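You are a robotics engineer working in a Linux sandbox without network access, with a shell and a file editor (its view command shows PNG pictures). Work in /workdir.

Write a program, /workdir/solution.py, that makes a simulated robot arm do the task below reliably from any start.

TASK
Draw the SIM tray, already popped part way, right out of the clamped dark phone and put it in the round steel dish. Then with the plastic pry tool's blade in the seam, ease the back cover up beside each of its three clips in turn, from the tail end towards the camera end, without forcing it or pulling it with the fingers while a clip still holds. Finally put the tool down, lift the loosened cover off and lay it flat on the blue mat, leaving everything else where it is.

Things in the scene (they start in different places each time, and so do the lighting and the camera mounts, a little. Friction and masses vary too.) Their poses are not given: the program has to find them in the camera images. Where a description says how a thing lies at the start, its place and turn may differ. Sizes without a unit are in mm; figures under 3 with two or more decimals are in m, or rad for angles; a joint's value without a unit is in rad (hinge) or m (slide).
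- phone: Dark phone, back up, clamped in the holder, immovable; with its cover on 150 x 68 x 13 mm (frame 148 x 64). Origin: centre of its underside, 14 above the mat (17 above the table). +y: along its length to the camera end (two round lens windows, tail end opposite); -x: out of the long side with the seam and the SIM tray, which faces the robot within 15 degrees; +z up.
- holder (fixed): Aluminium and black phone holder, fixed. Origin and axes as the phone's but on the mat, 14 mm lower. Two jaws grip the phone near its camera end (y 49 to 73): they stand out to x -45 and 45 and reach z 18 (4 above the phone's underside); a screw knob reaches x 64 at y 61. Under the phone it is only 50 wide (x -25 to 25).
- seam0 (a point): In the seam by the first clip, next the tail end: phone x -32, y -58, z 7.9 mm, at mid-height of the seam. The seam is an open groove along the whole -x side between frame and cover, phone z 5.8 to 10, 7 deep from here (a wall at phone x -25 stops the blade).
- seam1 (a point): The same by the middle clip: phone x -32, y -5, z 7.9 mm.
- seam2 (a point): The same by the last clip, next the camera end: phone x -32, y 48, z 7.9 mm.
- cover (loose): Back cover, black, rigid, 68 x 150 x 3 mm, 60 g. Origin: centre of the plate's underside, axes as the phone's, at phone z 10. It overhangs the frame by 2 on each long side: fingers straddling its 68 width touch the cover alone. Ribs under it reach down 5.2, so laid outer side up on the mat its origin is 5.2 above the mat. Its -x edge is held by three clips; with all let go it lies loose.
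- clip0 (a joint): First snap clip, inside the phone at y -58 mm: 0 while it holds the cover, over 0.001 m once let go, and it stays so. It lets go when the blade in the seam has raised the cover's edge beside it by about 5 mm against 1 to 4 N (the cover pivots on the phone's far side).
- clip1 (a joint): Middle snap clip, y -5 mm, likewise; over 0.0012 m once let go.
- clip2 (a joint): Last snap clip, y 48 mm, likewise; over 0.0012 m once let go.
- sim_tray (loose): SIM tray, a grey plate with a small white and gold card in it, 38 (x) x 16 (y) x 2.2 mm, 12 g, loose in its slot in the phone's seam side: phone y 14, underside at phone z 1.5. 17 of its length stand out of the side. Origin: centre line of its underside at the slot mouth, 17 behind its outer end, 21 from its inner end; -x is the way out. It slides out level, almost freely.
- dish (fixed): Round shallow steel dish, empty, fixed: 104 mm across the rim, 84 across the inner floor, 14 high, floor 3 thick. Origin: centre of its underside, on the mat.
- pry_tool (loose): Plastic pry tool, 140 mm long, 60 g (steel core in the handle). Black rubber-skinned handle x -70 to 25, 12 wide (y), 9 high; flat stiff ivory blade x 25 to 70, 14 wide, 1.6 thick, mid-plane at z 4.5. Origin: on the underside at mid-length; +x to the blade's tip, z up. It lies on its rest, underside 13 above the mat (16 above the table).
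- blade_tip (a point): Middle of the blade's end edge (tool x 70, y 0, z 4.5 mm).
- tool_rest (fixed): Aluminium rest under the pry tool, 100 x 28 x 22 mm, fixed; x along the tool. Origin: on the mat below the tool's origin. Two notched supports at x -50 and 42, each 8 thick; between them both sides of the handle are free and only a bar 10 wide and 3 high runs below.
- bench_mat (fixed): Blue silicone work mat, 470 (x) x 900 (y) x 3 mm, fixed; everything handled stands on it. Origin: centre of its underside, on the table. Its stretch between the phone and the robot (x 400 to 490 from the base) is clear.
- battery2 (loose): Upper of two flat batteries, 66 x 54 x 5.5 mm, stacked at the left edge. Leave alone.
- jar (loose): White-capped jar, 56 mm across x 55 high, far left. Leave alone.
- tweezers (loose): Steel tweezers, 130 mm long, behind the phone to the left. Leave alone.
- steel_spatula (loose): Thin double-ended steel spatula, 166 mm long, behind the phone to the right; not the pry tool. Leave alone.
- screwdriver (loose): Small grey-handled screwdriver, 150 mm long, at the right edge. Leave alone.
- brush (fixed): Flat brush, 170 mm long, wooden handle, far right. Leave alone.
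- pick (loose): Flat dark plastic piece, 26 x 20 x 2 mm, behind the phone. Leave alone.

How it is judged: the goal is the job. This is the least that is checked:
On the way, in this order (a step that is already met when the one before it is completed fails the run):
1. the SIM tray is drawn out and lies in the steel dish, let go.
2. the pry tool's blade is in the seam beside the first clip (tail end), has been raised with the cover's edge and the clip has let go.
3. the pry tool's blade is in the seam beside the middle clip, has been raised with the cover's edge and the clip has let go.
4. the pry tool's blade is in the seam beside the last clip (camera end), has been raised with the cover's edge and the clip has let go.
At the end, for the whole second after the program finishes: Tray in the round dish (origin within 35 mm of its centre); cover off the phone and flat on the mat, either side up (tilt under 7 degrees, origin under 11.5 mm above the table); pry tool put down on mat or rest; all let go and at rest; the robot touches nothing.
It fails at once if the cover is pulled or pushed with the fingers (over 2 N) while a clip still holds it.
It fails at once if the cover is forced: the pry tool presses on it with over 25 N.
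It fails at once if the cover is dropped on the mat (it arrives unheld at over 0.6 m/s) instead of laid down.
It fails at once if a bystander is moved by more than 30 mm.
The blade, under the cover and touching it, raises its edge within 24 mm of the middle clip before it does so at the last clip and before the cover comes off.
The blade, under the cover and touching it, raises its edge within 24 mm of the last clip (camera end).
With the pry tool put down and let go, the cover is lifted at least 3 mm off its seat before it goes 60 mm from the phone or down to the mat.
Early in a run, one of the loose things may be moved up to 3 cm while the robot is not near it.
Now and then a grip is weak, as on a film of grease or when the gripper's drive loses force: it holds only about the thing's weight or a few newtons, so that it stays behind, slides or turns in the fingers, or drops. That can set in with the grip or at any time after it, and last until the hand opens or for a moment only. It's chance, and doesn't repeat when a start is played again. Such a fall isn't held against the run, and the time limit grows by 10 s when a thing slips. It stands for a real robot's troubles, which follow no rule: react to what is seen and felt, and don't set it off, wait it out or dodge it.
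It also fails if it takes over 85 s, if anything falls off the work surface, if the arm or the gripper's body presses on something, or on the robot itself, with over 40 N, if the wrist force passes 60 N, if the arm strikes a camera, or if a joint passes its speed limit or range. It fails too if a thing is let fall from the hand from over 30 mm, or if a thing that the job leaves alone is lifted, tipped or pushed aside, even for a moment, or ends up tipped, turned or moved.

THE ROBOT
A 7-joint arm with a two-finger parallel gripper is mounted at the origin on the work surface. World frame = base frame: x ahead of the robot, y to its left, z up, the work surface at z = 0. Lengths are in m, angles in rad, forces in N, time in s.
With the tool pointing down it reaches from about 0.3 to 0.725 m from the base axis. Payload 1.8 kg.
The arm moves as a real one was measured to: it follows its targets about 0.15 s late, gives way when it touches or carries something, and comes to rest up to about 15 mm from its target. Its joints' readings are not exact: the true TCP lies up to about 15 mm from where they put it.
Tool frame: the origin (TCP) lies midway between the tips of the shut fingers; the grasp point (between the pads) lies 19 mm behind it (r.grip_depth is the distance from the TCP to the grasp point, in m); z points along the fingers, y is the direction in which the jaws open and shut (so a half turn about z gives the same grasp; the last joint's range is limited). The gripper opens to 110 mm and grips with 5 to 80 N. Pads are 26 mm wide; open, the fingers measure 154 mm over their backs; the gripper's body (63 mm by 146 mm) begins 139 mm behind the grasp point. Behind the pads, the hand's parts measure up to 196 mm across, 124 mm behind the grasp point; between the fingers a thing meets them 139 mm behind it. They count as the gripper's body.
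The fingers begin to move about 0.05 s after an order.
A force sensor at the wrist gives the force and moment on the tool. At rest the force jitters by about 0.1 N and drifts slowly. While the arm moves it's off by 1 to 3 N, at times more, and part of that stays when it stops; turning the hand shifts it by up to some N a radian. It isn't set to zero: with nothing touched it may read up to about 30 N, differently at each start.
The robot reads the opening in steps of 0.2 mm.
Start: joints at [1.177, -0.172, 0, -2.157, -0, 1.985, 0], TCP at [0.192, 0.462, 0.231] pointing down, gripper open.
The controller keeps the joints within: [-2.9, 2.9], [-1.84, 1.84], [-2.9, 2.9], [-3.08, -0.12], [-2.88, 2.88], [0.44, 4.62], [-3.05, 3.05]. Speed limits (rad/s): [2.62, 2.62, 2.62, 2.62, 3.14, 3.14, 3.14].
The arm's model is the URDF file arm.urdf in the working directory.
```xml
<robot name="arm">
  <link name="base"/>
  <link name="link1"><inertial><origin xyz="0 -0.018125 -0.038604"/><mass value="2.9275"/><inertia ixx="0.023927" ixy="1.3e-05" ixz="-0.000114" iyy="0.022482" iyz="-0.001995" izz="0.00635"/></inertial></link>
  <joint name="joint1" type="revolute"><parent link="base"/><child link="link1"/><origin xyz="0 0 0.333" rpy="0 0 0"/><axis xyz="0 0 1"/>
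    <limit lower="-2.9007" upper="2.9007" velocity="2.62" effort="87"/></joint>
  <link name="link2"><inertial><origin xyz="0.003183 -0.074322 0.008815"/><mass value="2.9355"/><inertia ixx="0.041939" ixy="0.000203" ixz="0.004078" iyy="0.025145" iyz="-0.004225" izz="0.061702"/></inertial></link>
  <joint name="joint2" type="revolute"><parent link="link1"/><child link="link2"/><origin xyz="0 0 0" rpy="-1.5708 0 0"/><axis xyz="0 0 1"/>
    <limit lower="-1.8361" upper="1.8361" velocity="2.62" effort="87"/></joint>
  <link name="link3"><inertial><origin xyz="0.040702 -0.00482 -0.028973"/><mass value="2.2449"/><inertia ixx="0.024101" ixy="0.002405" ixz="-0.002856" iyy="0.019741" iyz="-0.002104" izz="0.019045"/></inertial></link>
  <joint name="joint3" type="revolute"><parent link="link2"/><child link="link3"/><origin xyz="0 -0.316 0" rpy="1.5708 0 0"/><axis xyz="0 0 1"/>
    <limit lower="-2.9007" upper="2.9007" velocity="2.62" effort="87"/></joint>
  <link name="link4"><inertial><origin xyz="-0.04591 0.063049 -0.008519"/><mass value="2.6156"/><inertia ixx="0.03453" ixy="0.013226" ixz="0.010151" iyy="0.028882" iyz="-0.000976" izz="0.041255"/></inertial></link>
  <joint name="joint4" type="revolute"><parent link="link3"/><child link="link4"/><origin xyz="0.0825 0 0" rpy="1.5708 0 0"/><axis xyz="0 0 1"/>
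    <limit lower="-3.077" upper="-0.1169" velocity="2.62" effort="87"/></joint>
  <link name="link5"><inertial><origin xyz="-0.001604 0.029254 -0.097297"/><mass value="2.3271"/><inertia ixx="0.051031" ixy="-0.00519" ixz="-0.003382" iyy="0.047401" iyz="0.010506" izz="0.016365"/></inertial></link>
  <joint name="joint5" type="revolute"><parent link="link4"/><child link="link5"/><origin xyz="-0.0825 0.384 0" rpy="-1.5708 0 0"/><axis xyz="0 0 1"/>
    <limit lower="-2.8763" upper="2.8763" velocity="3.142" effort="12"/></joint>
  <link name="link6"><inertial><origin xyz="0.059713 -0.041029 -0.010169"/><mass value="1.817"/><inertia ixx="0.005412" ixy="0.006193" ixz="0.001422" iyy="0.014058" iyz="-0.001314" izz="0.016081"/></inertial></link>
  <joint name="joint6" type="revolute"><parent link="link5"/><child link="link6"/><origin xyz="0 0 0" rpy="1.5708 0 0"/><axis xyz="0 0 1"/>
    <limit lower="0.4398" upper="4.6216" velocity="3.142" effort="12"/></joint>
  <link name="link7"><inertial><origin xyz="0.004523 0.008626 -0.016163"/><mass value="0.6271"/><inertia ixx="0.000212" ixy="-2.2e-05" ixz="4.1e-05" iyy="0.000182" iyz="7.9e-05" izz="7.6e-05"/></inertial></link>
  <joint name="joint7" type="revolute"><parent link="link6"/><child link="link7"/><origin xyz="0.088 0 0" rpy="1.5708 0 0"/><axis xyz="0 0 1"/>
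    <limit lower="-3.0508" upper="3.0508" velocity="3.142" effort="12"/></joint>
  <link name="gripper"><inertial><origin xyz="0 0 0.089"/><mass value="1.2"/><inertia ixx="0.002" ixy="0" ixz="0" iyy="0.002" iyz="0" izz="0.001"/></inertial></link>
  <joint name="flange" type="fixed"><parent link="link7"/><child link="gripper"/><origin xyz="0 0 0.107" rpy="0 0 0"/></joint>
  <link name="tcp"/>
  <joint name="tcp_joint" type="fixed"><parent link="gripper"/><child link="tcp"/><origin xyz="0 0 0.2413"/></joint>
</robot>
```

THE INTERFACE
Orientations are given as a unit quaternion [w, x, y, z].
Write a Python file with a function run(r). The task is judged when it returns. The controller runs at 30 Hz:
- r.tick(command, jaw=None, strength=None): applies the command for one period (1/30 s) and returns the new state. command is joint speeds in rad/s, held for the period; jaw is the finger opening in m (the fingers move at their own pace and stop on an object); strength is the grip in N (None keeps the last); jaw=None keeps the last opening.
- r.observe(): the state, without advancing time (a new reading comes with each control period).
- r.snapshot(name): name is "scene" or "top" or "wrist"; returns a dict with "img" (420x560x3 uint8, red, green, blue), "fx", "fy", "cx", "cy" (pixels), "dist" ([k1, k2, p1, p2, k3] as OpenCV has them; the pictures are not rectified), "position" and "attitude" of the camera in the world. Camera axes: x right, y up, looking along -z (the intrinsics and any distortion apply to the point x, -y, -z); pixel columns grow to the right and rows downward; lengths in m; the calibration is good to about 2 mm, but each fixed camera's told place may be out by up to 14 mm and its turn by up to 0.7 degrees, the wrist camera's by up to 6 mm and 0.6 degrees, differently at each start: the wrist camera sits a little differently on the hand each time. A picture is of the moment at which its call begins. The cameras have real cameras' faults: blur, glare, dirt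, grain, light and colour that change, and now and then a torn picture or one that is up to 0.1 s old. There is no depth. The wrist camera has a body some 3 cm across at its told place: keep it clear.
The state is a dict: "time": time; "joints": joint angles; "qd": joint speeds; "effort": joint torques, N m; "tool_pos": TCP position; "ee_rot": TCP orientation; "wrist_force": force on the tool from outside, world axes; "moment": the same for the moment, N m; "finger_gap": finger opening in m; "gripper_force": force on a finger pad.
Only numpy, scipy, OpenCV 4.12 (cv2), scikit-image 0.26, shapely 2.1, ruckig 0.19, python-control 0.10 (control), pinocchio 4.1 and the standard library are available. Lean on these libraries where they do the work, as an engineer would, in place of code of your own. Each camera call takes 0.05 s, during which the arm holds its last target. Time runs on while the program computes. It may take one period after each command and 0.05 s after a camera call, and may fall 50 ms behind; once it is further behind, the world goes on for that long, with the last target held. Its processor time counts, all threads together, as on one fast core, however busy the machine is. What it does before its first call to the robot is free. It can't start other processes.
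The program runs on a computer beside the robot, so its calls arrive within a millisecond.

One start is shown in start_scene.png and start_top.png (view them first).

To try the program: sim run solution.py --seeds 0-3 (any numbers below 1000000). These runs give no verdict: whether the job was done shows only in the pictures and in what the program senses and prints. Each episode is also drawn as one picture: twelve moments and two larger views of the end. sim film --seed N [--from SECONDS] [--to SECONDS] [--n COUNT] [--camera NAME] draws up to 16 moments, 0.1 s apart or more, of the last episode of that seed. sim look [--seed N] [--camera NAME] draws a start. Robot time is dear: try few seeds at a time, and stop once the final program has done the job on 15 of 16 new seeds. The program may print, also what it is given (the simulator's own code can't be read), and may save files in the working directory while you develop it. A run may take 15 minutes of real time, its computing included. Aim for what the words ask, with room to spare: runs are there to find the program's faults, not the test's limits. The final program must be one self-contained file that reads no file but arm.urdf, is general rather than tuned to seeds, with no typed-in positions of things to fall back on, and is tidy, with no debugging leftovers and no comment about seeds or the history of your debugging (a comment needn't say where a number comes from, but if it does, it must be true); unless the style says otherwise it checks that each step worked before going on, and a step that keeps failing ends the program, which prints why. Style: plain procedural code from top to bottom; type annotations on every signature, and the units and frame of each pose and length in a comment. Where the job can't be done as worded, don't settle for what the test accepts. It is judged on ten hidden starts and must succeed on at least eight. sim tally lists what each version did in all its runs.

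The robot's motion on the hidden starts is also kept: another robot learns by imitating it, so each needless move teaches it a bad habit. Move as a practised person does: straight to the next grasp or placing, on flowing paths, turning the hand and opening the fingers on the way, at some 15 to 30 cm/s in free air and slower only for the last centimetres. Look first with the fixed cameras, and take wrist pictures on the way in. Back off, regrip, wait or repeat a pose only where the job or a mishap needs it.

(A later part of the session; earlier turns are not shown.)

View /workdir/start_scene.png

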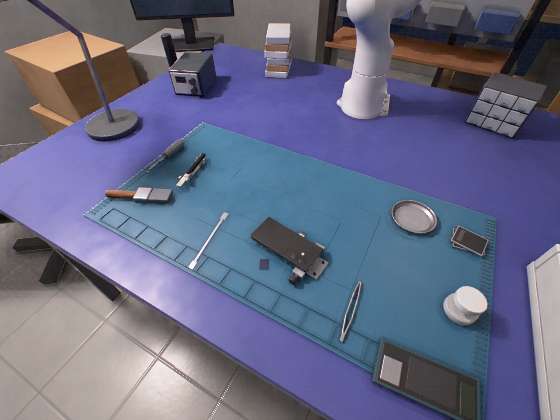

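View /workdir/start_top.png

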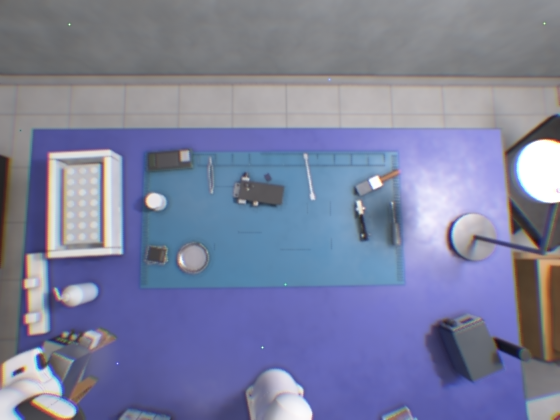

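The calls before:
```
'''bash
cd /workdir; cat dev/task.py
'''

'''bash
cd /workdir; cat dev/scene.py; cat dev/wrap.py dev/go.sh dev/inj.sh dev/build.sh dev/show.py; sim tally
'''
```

```text


def tail_mark(view: Record, held: Array) -> float:
    """How far (pixels) the end of the tool's handle is from where it would be with the tool at
    held (x, y, z, turn from the hand's pose). NaN if it is not seen."""
    tool = view.hand @ np.diag([1.0, -1, -1, 1]) @ frame_of(held)
    camera = carried(np.linalg.inv(tool), view.frame[:3, 3])  # m, tool frame
    between_fingers = [0, np.clip(-0.8 * camera[1], -0.0025, 0.0025), 0]  # m, tool frame
    pieces = carried(tool, HANDLE_TAIL + between_fingers)
    pixels, normal, trust = find_edges(view, pieces, 7)
    shift = ((pixels - project(view, pieces.mean(axis=1))) * normal).sum(axis=1)
    return float(np.median(shift)) if np.median(trust) > 0.2 else np.nan


def fixtures(bench: Record) -> Polygon:
    """What the phone, the dish and the tool's resting place cover of the mat (m, world)."""
    return (placed(PHONE_AND_HOLDER, bench.phone) | placed(DISH_DISC, bench.dish)
            | placed(TOOL_AND_REST, bench.tool))


def free_place(bench: Record, shape: Polygon, near: Array) -> Array:
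    """The pose on bare mat, closest to the pose near and with its yaw, that has room for a
    shape (mm) and for the fingers."""
    cell = 0.006  # m
    bare = []
    for view in bench.views:
        plan = plan_view(view, np.array([0.5, 0, MAT_Z]), (0.25, 0.36), cell, 0.18)
        red, green = plan.img[..., 0], plan.img[..., 1]
        teal = cv2.GaussianBlur((green - red) / (green + red + 20), (0, 0), 0.8)
        bare.append(teal > 0.45 * np.median(teal))
    x, y = plan.points[..., 0], plan.points[..., 1]
    blocked = ~np.any(bare, axis=0) + 10.0 * contains_xy(fixtures(bench).buffer(0.008), x, y)
    room = placed(shape.buffer(14), np.array([0, 0, 0, near[3]]))
    steps = cell * np.arange(-17, 18)
    footprint = contains_xy(room, steps[:, None], steps)
    cost = 5 * cv2.filter2D(blocked, -1, footprint / footprint.sum())
    cost += np.hypot(x - near[0], y - near[1]) + 1.5 * abs(x - np.clip(x, *CLEAR_STRETCH))
    cost[(abs(y) > 0.25) | (x < 0.37) | (x > 0.6)] = np.inf
    best = np.unravel_index(cost.argmin(), cost.shape)
    if cost[best] > 1:
        give_up("there is no room on the mat")
    return np.r_[plan.points[best], near[3]]


# ---------------------------------------------------------------- the job
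# bench holds the poses of the phone, the dish and the tool's resting place, and the fixed
# cameras' first pictures. A grip is the hand's x, y, z (m) and turn (rad) in a thing's frame.

LOOK_Z, HOVER_Z, CARRY_Z = 0.08, 0.042, 0.044  # m above the table, TCP
TRAY_GRIP = (-0.0205, 0.0, -0.0025, 0.0)  # keeps the pads 3.5 mm clear of the cover
TOOL_GRIP = (0.002, 0.0, -0.001, 0.0)  # close to the blade, for a short lever
BLADE_OUT_X, BLADE_IN_X = -0.042, -0.0275  # m, phone frame
PRY_Z = 0.0154  # m, phone frame: with its mid-plane here the blade has raised the cover 6.2 mm
SAG_PER_PIXEL = 0.0009  # m that the blade's tip sinks as the tool's tail moves by one pixel
TRIES = 4


def look_over_bench(arm: Record) -> Record:
    """Rough poses of the phone, the dish and the tool from the two fixed cameras."""
    views = [view_of(arm.r.snapshot(name)) for name in ("top", "scene")]
    plans = [plan_view(view, np.array([0.54, 0, 0.022]), (0.24, 0.46), 0.004, 0.186)
             for view in views]
    phone, phone_by_view = survey(plans, PHONE, 0.42)
    return Record(views=views, phone=phone, phone_by_view=phone_by_view,
                  dish=survey(plans, DISH, 0)[0], tool=survey(plans, TOOL, 1.0)[0], tool_seen=False)


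def home_in(arm: Record, thing: Record, guess: Array, grip: tuple[float, ...], opening: float,
            radius: float, turn: float) -> Array:
    """Fly to a grip on a thing within a radius (m) and a turn (rad) of the pose guess, setting
    the fingers to an opening (m) and taking pictures on the way down until two agree. Returns
    the thing's pose, with the hand coming down just above it."""
    if arm.goal[2] < LOOK_Z:
        follow(arm, stroke(arm, at_height(arm.goal, LOOK_Z)) - 0.55)
    end = stroke(arm, at_height(beside(guess, *grip), LOOK_Z))
    stroke(arm, beside(arm.goal, z=-0.016), 0.8, delay=max(end - now(arm) - 0.55, 0))
    follow(arm, now(arm) + 0.25)
    arm.jaw = opening
    follow(arm, end - 0.3)
    previous = None
    for _ in range(7):
        view = wrist_view(arm)
        start = locate(view, thing, guess, radius, turn)[0] if previous is None else previous
        pose, quality = measure(view, thing, start)
        DBG(thing.name, now(arm), 'off', (start - guess) * 1e3, 'found', pose * 1e3, round(quality, 2))
        if previous is not None and quality > 0.55:
            change = seen_from(previous, pose)
            if np.linalg.norm(change[:3]) < 0.004 and abs(change[3]) < 0.06:
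                return pose
        previous = pose if quality > 0.4 else None
        above = at_height(beside(pose, *grip), arm.goal[2])
        step = above - arm.goal
        aligned = stroke(arm, above, 0.4 + 4 * np.linalg.norm(step[:3]) + abs(step[3]) / TURN_RATE)
        if previous is not None:
            stroke(arm, at_height(above, HOVER_Z), aligned - now(arm) + 0.35)
        follow(arm, aligned - 0.06)
    give_up(f"the wrist camera does not show the {thing.name}")


def find_phone(arm: Record, bench: Record) -> None:
    """Go to just above the SIM tray, measuring the phone, and correct the other poses by it."""
    grip = tuple(np.r_[TRAY_SEAT, 0] + TRAY_GRIP)
    phone = home_in(arm, PHONE, bench.phone, grip, 0.034, 0.055, 0.2)
    for view, seen in zip(bench.views, bench.phone_by_view):
        view.frame[:2, 3] += (phone - seen)[:2]
    for pose in (bench.dish, bench.tool):
        pose[:2] += (phone - bench.phone)[:2]
    bench.phone = at_height(phone, PHONE.z)


def back_off(arm: Record, opening: float, wide: float) -> None:
    """Open the fingers to an opening (m), rise to look, and open them wide (m) on the way."""
    let_go(arm, opening)
    follow(arm, stroke(arm, at_height(arm.goal, LOOK_Z)) - 0.35)
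    arm.jaw = wide


def find_lost_tray(arm: Record, bench: Record, maybe_in_slot: bool) -> Array | None:
    """Look where the tray left the fingers: in its slot, on the mat, in the dish, on the cover.
    Returns the pose of its centre, or None if it lies well inside the dish."""
    place = at_height(beside(arm.last_held_at, x=0.015), MAT_Z)
    seat = beside(bench.phone, *TRAY_SEAT)
    back_off(arm, 0.012, 0.09)
    for height, radius in ((LOOK_Z, 0.07), (LOOK_Z, 0.07), (0.13, 0.12)):
        follow(arm, stroke(arm, at_height(beside(place, x=-0.04), height)))
        view = wrist_view(arm)
        if maybe_in_slot:
            tray, score = locate(view, TRAY_IN_SLOT, beside(seat, x=-0.01), 0.014, 0)
            DBG('slot', seen_from(seat, tray) * 1e3, score)
            x, y = seen_from(seat, tray)[:2]
            if score > 0.55 and abs(y) < 0.003:
                return beside(seat, x=min(x, 0))
        tray, score = locate(view, TRAY, place, radius, np.pi)
        DBG('mat', tray * 1e3, score)
        if score > 0.52:
            return tray
        if np.linalg.norm((place - bench.dish)[:2]) < radius + 0.04:
            dish, score = locate(view, DISH, bench.dish, 0.02, 0)
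            dish = at_height(dish if score > 0.3 else bench.dish, DISH_FLOOR_Z)
            tray, score = locate(view, TRAY_ON_GREY, dish, 0.04, np.pi)
            DBG('dish', seen_from(dish, tray) * 1e3, score)
            if score > 0.45:
                return None if np.linalg.norm((tray - dish)[:2]) < 0.03 else tray
        on_cover = at_height(place, PHONE.z + PHONE.top)
        tray, score = locate(view, TRAY_ON_GREY, on_cover, radius, np.pi)
        DBG('cover', tray * 1e3, score)
        if score > 0.45 and placed(PLATE.buffer(-4), bench.phone).contains(Point(tray[:2])):
            return tray
    give_up("the SIM tray fell and is not to be seen")


def grip_on_fallen_tray(arm: Record, bench: Record, tray: Array) -> Array:
    """Pose of the hand for taking a tray that lies flat, the fingers off the phone's cover."""
    tray = beside(tray, turn=-np.pi * round((tray[3] - arm.goal[3]) / np.pi))
    if tray[2] > COVER_Z:
        return beside(tray, z=0.0009)
    for x in (0, -0.01, 0.01, -0.02, 0.02):  # m along the tray
        grip = beside(tray, x=x, z=0.0002)
        if placed(box(-16, -30, 16, 30), grip).disjoint(placed(PLATE, bench.phone)):
            return grip
    give_up("the SIM tray fell too close to the phone to be picked up")


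def lay_tray_in_dish(arm: Record, bench: Record, ahead: float) -> bool:
    """Carry the held tray, whose centre is ahead (m) of the TCP, into the dish and let go."""
    dish = np.r_[bench.dish[:3], arm.goal[3]]
    over = at_height(beside(dish, x=-ahead / 2), CARRY_Z)
    if not (carry(arm, travel(arm, over, CARRY_Z) - 0.3)
            and carry(arm, stroke(arm, at_height(over, 0.031), 0.7) - 0.5)):
        return False
    for _ in range(3):
        seen, score = locate(wrist_view(arm), DISH, dish, 0.04, 0)
        DBG('dish', dish * 1e3, seen * 1e3, score)
        if score > 0.3:
            bench.dish = dish = seen
            break
        tick(arm)
    feel_to(arm, at_height(beside(dish, x=-ahead / 2), DISH_FLOOR_Z + 0.0015), 0.85)
    if not carry(arm, now(arm) + TICK):
        return False
    let_go(arm, 0.026)
    return True


def move_tray(arm: Record, bench: Record) -> None:
    """Draw the SIM tray out of the phone and lay it in the dish."""
    seat = beside(bench.phone, *TRAY_SEAT)
    cover = placed(PLATE, bench.phone)
    tray = seat
    for attempt in range(TRIES):
        in_slot = abs(tray[2] - seat[2]) < 0.001
        grip = beside(tray, *TRAY_GRIP) if in_slot else grip_on_fallen_tray(arm, bench, tray)
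        if attempt > 0:
            arm.jaw = 0.032
            follow(arm, stroke(arm, at_height(grip, HOVER_Z)) - 0.2)
        feel_to(arm, grip, 0.8 if in_slot else 1.1)
        caught = close_on(arm, TRAY_WIDTH, 10)
        held = caught
        if held and tray[2] < COVER_Z and placed(TRAY_PLATE.buffer(5), tray).intersects(cover):
            edge, fingers = np.array(shortest_line(cover, Point(grip[:2])).coords)
            out = 0.038 * (fingers - edge) / np.linalg.norm(fingers - edge)  # m, world x, y
            held = carry(arm, stroke(arm, arm.goal + np.r_[out, 0, 0], 0.9) - 0.3)
        arm.in_contact = False
        if held and lay_tray_in_dish(arm, bench, seen_from(grip, tray)[0]):
            return
        print("The SIM tray is not in the fingers; looking for it.")
        tray = find_lost_tray(arm, bench, in_slot and caught)
        if tray is None:
            return
    give_up("the SIM tray keeps slipping")


def hand_for_tool(held: Array, tool: Array) -> Array:
    """Pose of the hand that puts the tool, held at x, y, z, turn from it, at the pose tool."""
    return beside(tool, *seen_from(held, np.zeros(4)))


def find_fallen_tool(arm: Record) -> tuple[Record, Array]:
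    """Look where the tool left the fingers, from higher up if need be. Returns how it lies
    (flat or on edge) and its pose."""
    guess = at_height(beside(arm.last_held_at, x=-TOOL_GRIP[0]), (TOOL.z + MAT_Z) / 2)
    back_off(arm, 0.028, 0.09)
    for height, radius, turn in ((LOOK_Z, 0.08, 1.0), (LOOK_Z, 0.08, 1.6), (0.16, 0.15, 1.6)):
        follow(arm, stroke(arm, at_height(beside(guess, x=-0.4 * radius), height)))
        view = wrist_view(arm)
        rough = locate(view, TOOL, guess, radius, turn)[0]
        fits = []
        for thing in (TOOL, TOOL_ON_EDGE):
            start, score = locate(view, thing, rough, 0.015, 0.12)
            pose, quality = measure(view, thing, start)
            fits.append((quality * (score > 0.35), thing, pose))
            DBG('fallen', now(arm), score, quality, pose * 1e3)
        quality, thing, pose = max(fits, key=lambda fit: fit[0])
        if quality > 0.5:
            return thing, pose
    give_up("the pry tool fell and is not to be seen")


def take_tool(arm: Record, bench: Record, thing: Record, guess: Array) -> Record | None:
    """Grip the pry tool near the pose guess. Returns its pose, whether it lies level, its x, y,
    z, turn from the hand's pose (held) and its tail mark; None if it was missed."""
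    tool = home_in(arm, thing, guess, TOOL_GRIP, 0.044, 0.06, 0.25)
    cover = placed(PLATE, bench.phone)
    at_phone = placed(HANDLE | BLADE, tool).intersects(cover)
    support = min((TOOL.z, MAT_Z), key=lambda z: abs(z - tool[2]))
    level = abs(support - tool[2]) < 0.004 and not at_phone and thing is TOOL
    if bench.tool_seen and support == TOOL.z:
        level = level and np.linalg.norm((tool - bench.tool)[:2]) < 0.015
    tool[2] = support if level else tool[2] - 0.003

    for x in (0, -0.025, -0.05):  # m along the handle
        grip = beside(beside(tool, *TOOL_GRIP), x=x)
        if placed(box(-15, -28, 15, 28), grip).disjoint(cover):
            break
    else:
        give_up("the pry tool fell on the phone and cannot be gripped clear of the cover")
    arm.jaw = 0.028
    grip[2] = max(grip[2], MAT_Z + 0.0008)
    level = feel_to(arm, grip, 0.85 if support == TOOL.z else 1.1) and level and x == 0
    if not close_on(arm, HANDLE_WIDTH, 60 if level else 20):
        return None
    held = seen_from(hand(arm), tool)
    held[1] = held[3] = 0  # the fingers have centred it
    for _ in range(3):
        mark = tail_mark(wrist_view(arm), held)
        if abs(mark) < 2:
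            break
    DBG('held', held * 1e3, mark, level, arm.state['finger_gap'])
    arm.in_contact = False
    if at_phone:
        follow(arm, stroke(arm, beside(arm.goal, x=-0.02)) - 0.15)
    return Record(pose=tool, level=level, held=held, mark=mark)


def blade_sag(arm: Record, grasp: Record) -> float:
    """How far (m) the blade's tip has sunk since the tool was gripped, going by where its tail
    is seen. Infinite if the tool is gone or has moved too far to be used."""
    for _ in range(2):
        if not holds(arm):
            break
        sag = (grasp.mark - tail_mark(wrist_view(arm), grasp.held)) * SAG_PER_PIXEL
        DBG('sag', now(arm), sag * 1e3)
        if -0.0012 < sag < 0.0022:
            return sag
        follow(arm, now(arm) + 2 * TICK)
    return np.inf


def tool_is_firm(arm: Record, grasp: Record) -> bool:
    """Whether the tool is still in the fingers just as it was gripped."""
    return blade_sag(arm, grasp) < 0.0012


def blade_at(bench: Record, grasp: Record, x: float, y: float, z: float) -> Array:
    """Pose of the hand that puts the blade's tip at x, y, z (m, phone frame), square to the seam."""
    return hand_for_tool(grasp.held, beside(bench.phone, *(np.array([x, y, z]) - BLADE_TIP)))


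def enter_seam(arm: Record, bench: Record, grasp: Record, y: float) -> float | None:
    """Push the blade into the seam at y (m, phone frame), a little lower or higher if it meets
    the phone's side. Returns the correction to its height (m); None if the tool slips."""
    for offset in (0, -0.0015, 0.0015, -0.003, 0.003):
        if offset:
            follow(arm, stroke(arm, blade_at(bench, grasp, -0.038, y, SEAM_Z + offset), 0.6))
            if not tool_is_firm(arm, grasp):
                return None
        if feel_to(arm, blade_at(bench, grasp, BLADE_IN_X, y, SEAM_Z + offset), 0.7, 3):
            return offset
    give_up("the blade does not find the seam")


def raise_edge(arm: Record, grasp: Record, goal: Array) -> bool:
    """Ease the hand up to the pose goal, and further by as much as the tool gives in the
    fingers, so that the cover's edge surely rises. False if the tool slips."""
    before = force(arm, 4)
    feel_to(arm, goal, 1.2, 9)
    for _ in range(5):
        sag = blade_sag(arm, grasp)
        if sag == np.inf:
            return False
        short = goal[2] + sag - hand(arm)[2]
        if short < 0.0008:
            return True
        if np.linalg.norm(force(arm) - before) > 9:
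            break
        DBG('short', short * 1e3)
        follow(arm, stroke(arm, beside(arm.goal, z=min(short, 0.002)), 0.35))
    give_up("a clip does not let go under a gentle force")


def pry_clips(arm: Record, bench: Record, grasp: Record, clips: list[float]) -> list[float]:
    """Raise the cover beside each of the clips (y in m, phone frame) in turn, sliding the blade
    along the seam between them. Stops if the tool slips; returns the clips that are left."""
    outside = blade_at(bench, grasp, BLADE_OUT_X, clips[0], SEAM_Z)
    end = travel(arm, at_height(outside, CARRY_Z), CARRY_Z)
    if not (carry(arm, now(arm) + 0.5) and tool_is_firm(arm, grasp) and carry(arm, end - 0.3)
            and feel_to(arm, outside, 0.8, early=0.12) and tool_is_firm(arm, grasp)):
        halt(arm, 0.3)
        return clips

    left = list(clips)
    offset = enter_seam(arm, bench, grasp, left[0])
    while offset is not None:
        in_seam = blade_at(bench, grasp, BLADE_IN_X, left[0], SEAM_Z + offset)
        if not raise_edge(arm, grasp, beside(in_seam, z=PRY_Z - SEAM_Z)):
            break
        left.pop(0)
        feel_to(arm, in_seam, 0.5, early=0.07)
        if not left or not feel_to(
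                arm, blade_at(bench, grasp, BLADE_IN_X, left[0], SEAM_Z + offset), 0.85, 6):
            break
    follow(arm, stroke(arm, beside(arm.goal, x=-0.022), 0.6) - 0.25)
    return left


def put_tool_down(arm: Record, grasp: Record, place: Array, firm: bool) -> bool:
    """Lay the tool at the pose place and let go. One that is askew is held lightly and lowered
    until it is felt to lie, which levels it. False if it is lost on the way."""
    goal = hand_for_tool(grasp.held, place)
    if not carry(arm, travel(arm, at_height(goal, CARRY_Z), CARRY_Z) - 0.3):
        return False
    if firm:
        feel_to(arm, at_height(goal, max(goal[2], MAT_Z + 0.0008)), 1.0)
    else:
        arm.strength = 8
        follow(arm, stroke(arm, beside(goal, z=0.012), 0.8) - 0.25)
        feel_to(arm, at_height(goal, max(goal[2] - 0.006, MAT_Z + 0.0008)), 1.2)
    if not carry(arm, now(arm) + TICK):
        return False
    let_go(arm, 0.028)
    return True


def topple_tool(arm: Record) -> None:
    """Tip over the tool that stands on edge between the open fingers, with a rising push."""
    follow(arm, stroke(arm, at_height(beside(arm.goal, y=0.008), MAT_Z + 0.005), 0.5) - 0.1)
    follow(arm, stroke(arm, beside(arm.goal, y=0.015, z=0.0065), 0.8))


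def release_clips(arm: Record, bench: Record) -> None:
    """Take the pry tool, ease the three clips open with it and put it back."""
    clips = list(CLIPS_Y)
    thing, guess = TOOL, bench.tool
    for _ in range(TRIES + 2):
        grasp = take_tool(arm, bench, thing, guess)
        laid = False
        if grasp is not None and thing is TOOL_ON_EDGE:
            if put_tool_down(arm, grasp, free_place(bench, TOOL_AND_REST, grasp.pose), False):
                topple_tool(arm)
        elif grasp is not None:
            if not bench.tool_seen:
                bench.tool = grasp.pose if grasp.level else free_place(bench, TOOL_AND_REST, guess)
                bench.tool_seen = True
            if grasp.level and clips:
                clips = pry_clips(arm, bench, grasp, clips)
            laid = holds(arm) and put_tool_down(arm, grasp, bench.tool, grasp.level and not clips)
            if laid and not clips:
                return
        print("The pry tool is not firmly in the fingers; taking it again.")
        thing, guess = find_fallen_tool(arm)
    give_up("the pry tool keeps slipping")


def find_fallen_cover(arm: Record, turn: float) -> Array:
    """Look where the cover left the fingers, which held it at a turn (rad). It may lie level or
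    lean on the phone. Returns its pose."""
    guess = at_height(beside(arm.last_held_at, turn=-turn), PHONE.z / 2)
    back_off(arm, 0.084, 0.11)
    for _ in range(3):
        follow(arm, stroke(arm, at_height(beside(guess, turn=turn), LOOK_Z)))
        view = wrist_view(arm)
        rough = locate(view, COVER, guess, 0.05, 0.4)[0]
        fits = []
        for lean, z in ((0, 0.009), (0, -0.01), (-0.35, 0), (0.35, 0)):  # rad, m
            for x in (-0.016, -0.008, 0, 0.008, 0.016):  # m
                start = nudged(frame_of(beside(rough, x=x, z=z)), np.array([0, 0, 0, 0, lean, 0]))
                fits.append(fit_outline(view, COVER.outline, start,
                                        [0.005, 0.005, 0.006, 0.05, 0.08, 0.08], (10, 4, 2)))
        frame, quality = max(fits, key=lambda fit: fit[1])
        guess = np.r_[carried(frame, np.array([0, 0, COVER.top]))[:2], guess[2], pose_of(frame)[3]]
        DBG('fallen cover', now(arm), rough * 1e3, pose_of(frame) * 1e3, frame[2, :2] * 1e3, quality)
        if quality > 0.65:
            return guess
    give_up("the cover fell and is not to be seen")


def move_cover(arm: Record, bench: Record) -> None:
    """Lift the loose cover off the phone and lay it on the mat."""
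    turn = np.pi / 2 * (1 if arm.goal[3] > bench.phone[3] else -1)
    grip = (0.0, 0.0, 0.0065, turn)  # the fingertips reach 3.5 mm below the plate
    place = free_place(bench, PLATE | box(-45, -15, 45, 15), bench.phone)
    place[2] = MAT_Z + 0.0052 - 0.01  # its ribs on the mat
    DBG('place', place * 1e3)
    cover = home_in(arm, COVER, bench.phone, grip, 0.092, 0.012, 0.1)
    for attempt in range(TRIES):
        on_phone = placed(PLATE, bench.phone).contains(Point(cover[:2]))
        goal = beside(at_height(cover, PHONE.z if on_phone else place[2]), *grip)
        if attempt > 0:
            arm.jaw = 0.092
            follow(arm, stroke(arm, at_height(goal, HOVER_Z + 0.01)) - 0.2)
        feel_to(arm, goal, 0.7 if attempt == 0 else 1.4)
        held = close_on(arm, COVER_WIDTH, 12)
        DBG('cover gap', arm.state['finger_gap'], (hand(arm) - arm.goal) * 1e3)
        arm.in_contact = False
        goal = beside(place, *grip)
        if held and carry(arm, travel(arm, at_height(goal, CARRY_Z), CARRY_Z) - 0.3):
            feel_to(arm, goal, 1.1)
            let_go(arm, 0.084)
            follow(arm, stroke(arm, at_height(arm.goal, LOOK_Z - 0.015)))
            cover, quality = measure(wrist_view(arm), COVER, place)
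            DBG('laid', cover * 1e3, quality)
            if quality > 0.6:
                return
        print("The cover is not where it was to be laid; looking for it.")
        cover = find_fallen_cover(arm, turn)
        if placed(PLATE.buffer(-2), cover).disjoint(fixtures(bench)):
            return
    give_up("the cover keeps slipping")


def run(r: Any) -> None:
    """Do the whole job."""
    arm = take_over(r)
    try:
        bench = look_over_bench(arm)
        calibrate_wrist_camera(arm)
        find_phone(arm, bench)
        DBG.phone(r, bench.phone)
        move_tray(arm, bench)
        release_clips(arm, bench)
        move_cover(arm, bench)
        print("Done.")
    except RuntimeError as reason:
        print(f"Stopped: {reason}.")
        halt(arm, 0.3)
    follow(arm, now(arm) + 0.2)
    r.tick(np.zeros(7))
```

```text
# ---------------------------------------------------------------- the things

REACH = 0.725  # m from the base axis
MAT_Z, DISH_FLOOR_Z, COVER_Z = 0.003, 0.006, 0.027  # m above the table; the seated cover's underside
CLEAR_STRETCH = (0.40, 0.49)  # m, world x: the part of the mat that the task leaves clear
CLIPS_Y = (-0.058, -0.005, 0.048)  # m, phone frame, tail end first
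SEAM_Z = 0.0079  # m, phone frame, mid-height of the seam
BLADE_TIP = (0.07, 0.0, 0.0045)  # m, tool frame
TRAY_SEAT = (-0.030, 0.014, 0.0015)  # m, phone frame, centre of the popped tray's underside
TRAY_WIDTH, HANDLE_WIDTH, COVER_WIDTH = 0.016, 0.012, 0.068  # m

# Shapes seen from above, in mm.
PLATE, HOLDER_FOOT = box(-34, -75, 34, 75), box(-25, 75, 25, 93)  # phone frame
PHONE_AND_HOLDER = PLATE | box(-45, 49, 64, 95)  # phone frame
HANDLE, BLADE, TOOL_AND_REST = box(-70, -6, 25, 6), box(25, -7, 70, 7), box(-70, -14, 70, 14)
TRAY_PLATE, CARD = box(-19, -8, 19, 8), box(-13.5, -6, 0, 6)  # from the tray's centre
TRAY_END = box(-30, -20, -6, 20)  # the part of the popped tray that shows beside the phone
DISH_DISC = Point(0, 0).buffer(52)


def ring(shape: Polygon, width: float) -> Polygon:
    """The band of a width (mm) around a shape (mm)."""
    return shape.buffer(width, join_style="mitre") - shape


def pieces_of(lines: list[Any], length: float) -> Array:
    """Lines between points (mm), cut into pieces (n, 2, 3; m) of about a length (mm).
    The camera must see the thing on the left of each line."""
    pieces = []
    for start, end in np.array(lines, float):
        points = np.linspace(start, end, max(1, round(np.linalg.norm(end - start) / length)) + 1)
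        pieces += zip(points[:-1], points[1:])
    return np.array(pieces) * 1e-3


PLATE_CORNERS = [(x, y, 13) for x, y in PLATE.exterior.coords]  # mm, phone frame
PLATE_OUTLINE = pieces_of(list(zip(PLATE_CORNERS[:-1], PLATE_CORNERS[1:])), 8)
HANDLE_TAIL = pieces_of([[(-70, 1.8, 8), (-70, -1.8, 8)]], 1.2)
TOOL_OUTLINE = np.r_[
    pieces_of([[(46, -7, 5.3), (70, -7, 5.3)], [(70, 7, 5.3), (46, 7, 5.3)]], 5),
    pieces_of([[(-66, -6, 7), (12, -6, 7)], [(12, 6, 7), (-66, 6, 7)]], 10),
    pieces_of([[(70, -6, 5.3), (70, 6, 5.3)]], 2.5), HANDLE_TAIL]
EDGE_OUTLINE = np.r_[  # of the tool lying on its narrow side
    pieces_of([[(46, -0.8, 13), (70, -0.8, 13)], [(70, 0.8, 13), (46, 0.8, 13)]], 5),
    pieces_of([[(-66, -4.5, 10), (12, -4.5, 10)], [(12, 4.5, 10), (-66, 4.5, 10)]], 10),
    pieces_of([[(-70, 2.5, 11), (-70, -2.5, 11)]], 1.7),
    pieces_of([[(70, -0.45, 13), (70, 0.45, 13)]], 0.3)]

# How each thing looks. z: height of its origin where it starts; top: height of its face above
# the origin; size: its radius with a margin; cell: resolution to search at; surround: width of
# the background it is compared with (all m). parts: areas with a weight each for being lighter
# and for being greyer than that background. The cover is given the frame of the phone it is on.
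PHONE = Record(
    name="phone", z=0.017, top=0.013, size=0.1, cell=0.002, surround=0.18, outline=PLATE_OUTLINE,
    parts=[(PLATE, -0.25, 0.8), (ring(PLATE, 12) & box(-50, -90, 50, 45), 0.1, -0.8),
           (HOLDER_FOOT, 0.15, 0)])
COVER = Record(
    name="cover", z=0.017, top=0.013, size=0.1, cell=0.002, surround=0.3, outline=PLATE_OUTLINE,
    parts=[(PLATE, -0.2, 0.8), (ring(PLATE, 6), 0.2, -0.8)])
TOOL = Record(
    name="pry tool", z=0.016, top=0.006, size=0.085, cell=0.002, surround=0.18,
    outline=TOOL_OUTLINE,
    parts=[(HANDLE, -0.52, 0.12), (ring(HANDLE, 8), 0.4, -0.12),
           (BLADE, 0.27, 0.08), (ring(BLADE, 8), -0.15, -0.08)])
TOOL_ON_EDGE = Record(
    name="pry tool", z=0.016, top=0.011, size=0.085, cell=0.002, surround=0.18,
    outline=EDGE_OUTLINE,
    parts=[(box(-70, -4.5, 25, 4.5), -0.6, 0.15), (ring(box(-70, -4.5, 25, 4.5), 8), 0.5, -0.15),
           (box(25, -1.5, 70, 1.5), 0.25, 0), (ring(box(25, -1.5, 70, 1.5), 6), -0.15, 0)])
DISH = Record(
    name="dish", z=MAT_Z, top=0.014, size=0.07, cell=0.002, surround=0.24,
    parts=[(ring(Point(0, 0).buffer(25), 25), 0, 1), (ring(DISH_DISC.buffer(2), 14), 0, -1)])
TRAY = Record(
    top=0.002, size=0.03, cell=0.001, surround=0.18,
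    parts=[(TRAY_PLATE, 0, 0.8), (ring(TRAY_PLATE, 5), 0, -0.8),
           (CARD, 0.2, 0), (TRAY_PLATE - CARD, -0.2, 0)])
TRAY_IN_SLOT = Record(
    top=0.002, size=0.03, cell=0.001, surround=0.18,
    parts=[(shape & TRAY_END, light, grey) for shape, light, grey in TRAY.parts])
TRAY_ON_GREY = Record(
    top=0.002, size=0.03, cell=0.001, surround=0.05,
    parts=[(CARD, 0.6, 0), (TRAY_PLATE - CARD, -0.8, 0), (ring(TRAY_PLATE, 4), 0.2, 0)])



# ---- development wrapper
import pickle as _pk, time as _tm, traceback as _tb
_run = run
class _R:
    def __init__(s, r): s.r=r; s.log=[]; s.pics=[]; s.grip_depth=r.grip_depth; s.hook=None
    def observe(s): return s.r.observe()
    def tick(s,c,jaw=None,strength=None):
        if 'FAULT' in globals(): jaw,strength=FAULT(s,jaw,strength)
        st=s.r.tick(c,jaw=jaw,strength=strength); s.log.append((np.array(c),jaw,st)); return st
    def snapshot(s,n):
        st=s.r.observe(); d=s.r.snapshot(n); s.pics.append((n,d,st)); return d
def run(r):
    w=_R(r); np.set_printoptions(precision=1,suppress=True,linewidth=160)
    try: _run(w)
    except Exception: print(_tb.format_exc())
    f='/workdir/data/tmp_%d.pkl'%_tm.time_ns(); _pk.dump((w.log,w.pics,getattr(w,'phone',None)),open(f,'wb')); print('FILE',f)
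def DBG(*a): print(*[round(float(x),4) if isinstance(x,float) else x for x in a])
DBG.phone=lambda r,p:setattr(r,'phone',p)
#!/bin/bash
# usage: go.sh prog seeds prefix
cd /workdir
sim run $1 --seeds $2 > data/last.txt 2>&1
awk -v p=$3 '/^seed /{s=$2; sub(":","",s)} /FILE/{system("mv "$2" data/"p"_"s".pkl")}' data/last.txt
grep -v FILE data/last.txt
cd /workdir; rm -f data/claim_*; echo "FAULT_LIST=$2" > dev/fl.py; bash dev/build.sh dev/fl.py dev/fault.py; dev/go.sh dev/try.py $1 r | grep -v "drawn, pic\|printed:" | cut -c1-170
cd /workdir
python - "$@" <<'P'
import sys
s=open('dev/core.py').read().replace('#SCENE#\n',open('dev/scene.py').read())+open('dev/task.py').read()
open("dev/built.py","w").write("".join(l for l in s.splitlines(True) if not l.strip().startswith("DBG")))
open('dev/try.py','w').write(s+open('dev/wrap.py').read()+''.join(open(f).read() for f in sys.argv[1:]))
P
import pickle,sys,numpy as np,cv2
from plot import plot
exec(open('dev/built.py').read())
log,pics,phone=pickle.load(open(f'data/{sys.argv[1]}.pkl','rb'));t0,t1=map(float,sys.argv[2:4])
S=[l[2] for l in log if t0<=l[2]['time']<=t1];t=[s['time'] for s in S];P=np.array([pose_of(hand_frame(s['joints'])) for s in S])
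F=np.array([s['wrist_force'] for s in S]);Mo=np.array([s['moment'] for s in S]);V=np.linalg.norm(np.gradient(P[:,:3],t,axis=0),axis=1)
if phone is not None: P=np.array([seen_from(phone,p) for p in P])
plot([('x',t,P[:,0]*1e3),('y',t,P[:,1]*1e3),('z',t,P[:,2]*1e3),('F',t,F-np.median(F,0)),('M',t,Mo-np.median(Mo,0)),('gap,gf',t,[(s['finger_gap']*1e3,s['gripper_force']) for s in S]),('v',t,V)],'pics/a.png',1700,190)
ims=[]
for n,d,s in pics:
    if t0<=s['time']<=t1: im=d['img'].copy();cv2.putText(im,'%.2f'%s['time'],(5,20),0,.7,(255,255,0),2);ims.append(im)
ims=ims[:16]
if ims:
    ims+=[ims[0]*0]*(-len(ims)%4);cv2.imwrite('pics/b.png',np.vstack([np.hstack(ims[i:i+4]) for i in range(0,len(ims),4)])[...,::-1])
version 1, dev/p0.py: 2 runs, on seeds 0-1; peak wrist force 0 N, highest fall 0 mm, largest shift of a thing to be left alone 0 mm
version 2, dev/p0.py: 44 runs, on seeds 0-43; peak wrist force 0 N, highest fall 0 mm, largest shift of a thing to be left alone 0 mm
version 3, dev/p1.py: 1 runs, on seeds 0; peak wrist force 1 N, highest fall 0 mm, largest shift of a thing to be left alone 0 mm
version 4, dev/p2.py: 6 runs, on seeds 1-6; peak wrist force 12 N, highest fall 0 mm, largest shift of a thing to be left alone 0 mm
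version 5, dev/try.py: 2 runs, on seeds 2-3; peak wrist force 2 N, highest fall 2 mm, largest shift of a thing to be left alone 0 mm
version 6, dev/try.py: 1 runs, on seeds 3; peak wrist force 2 N, highest fall 0 mm, largest shift of a thing to be left alone 0 mm
version 7, dev/try.py: 2 runs, on seeds 0-1; peak wrist force 5 N, highest fall 19 mm, largest shift of a thing to be left alone 0 mm
version 8, dev/try.py: 1 runs, on seeds 1; peak wrist force 5 N, highest fall 25 mm, largest shift of a thing to be left alone 0 mm
version 9, dev/try.py: 4 runs, on seeds 7-10; peak wrist force 5 N, highest fall 22 mm, largest shift of a thing to be left alone 0 mm
version 10, dev/try.py: 6 runs, on seeds 33-38; peak wrist force 2 N, highest fall 1 mm, largest shift of a thing to be left alone 0 mm
version 11, dev/try.py: 1 runs, on seeds 38; peak wrist force 2 N, highest fall 0 mm, largest shift of a thing to be left alone 0 mm
version 12, dev/try.py: 6 runs, on seeds 12-17; peak wrist force 24 N, highest fall 22 mm, largest shift of a thing to be left alone 0 mm
The program as it stands hasn't run.
```

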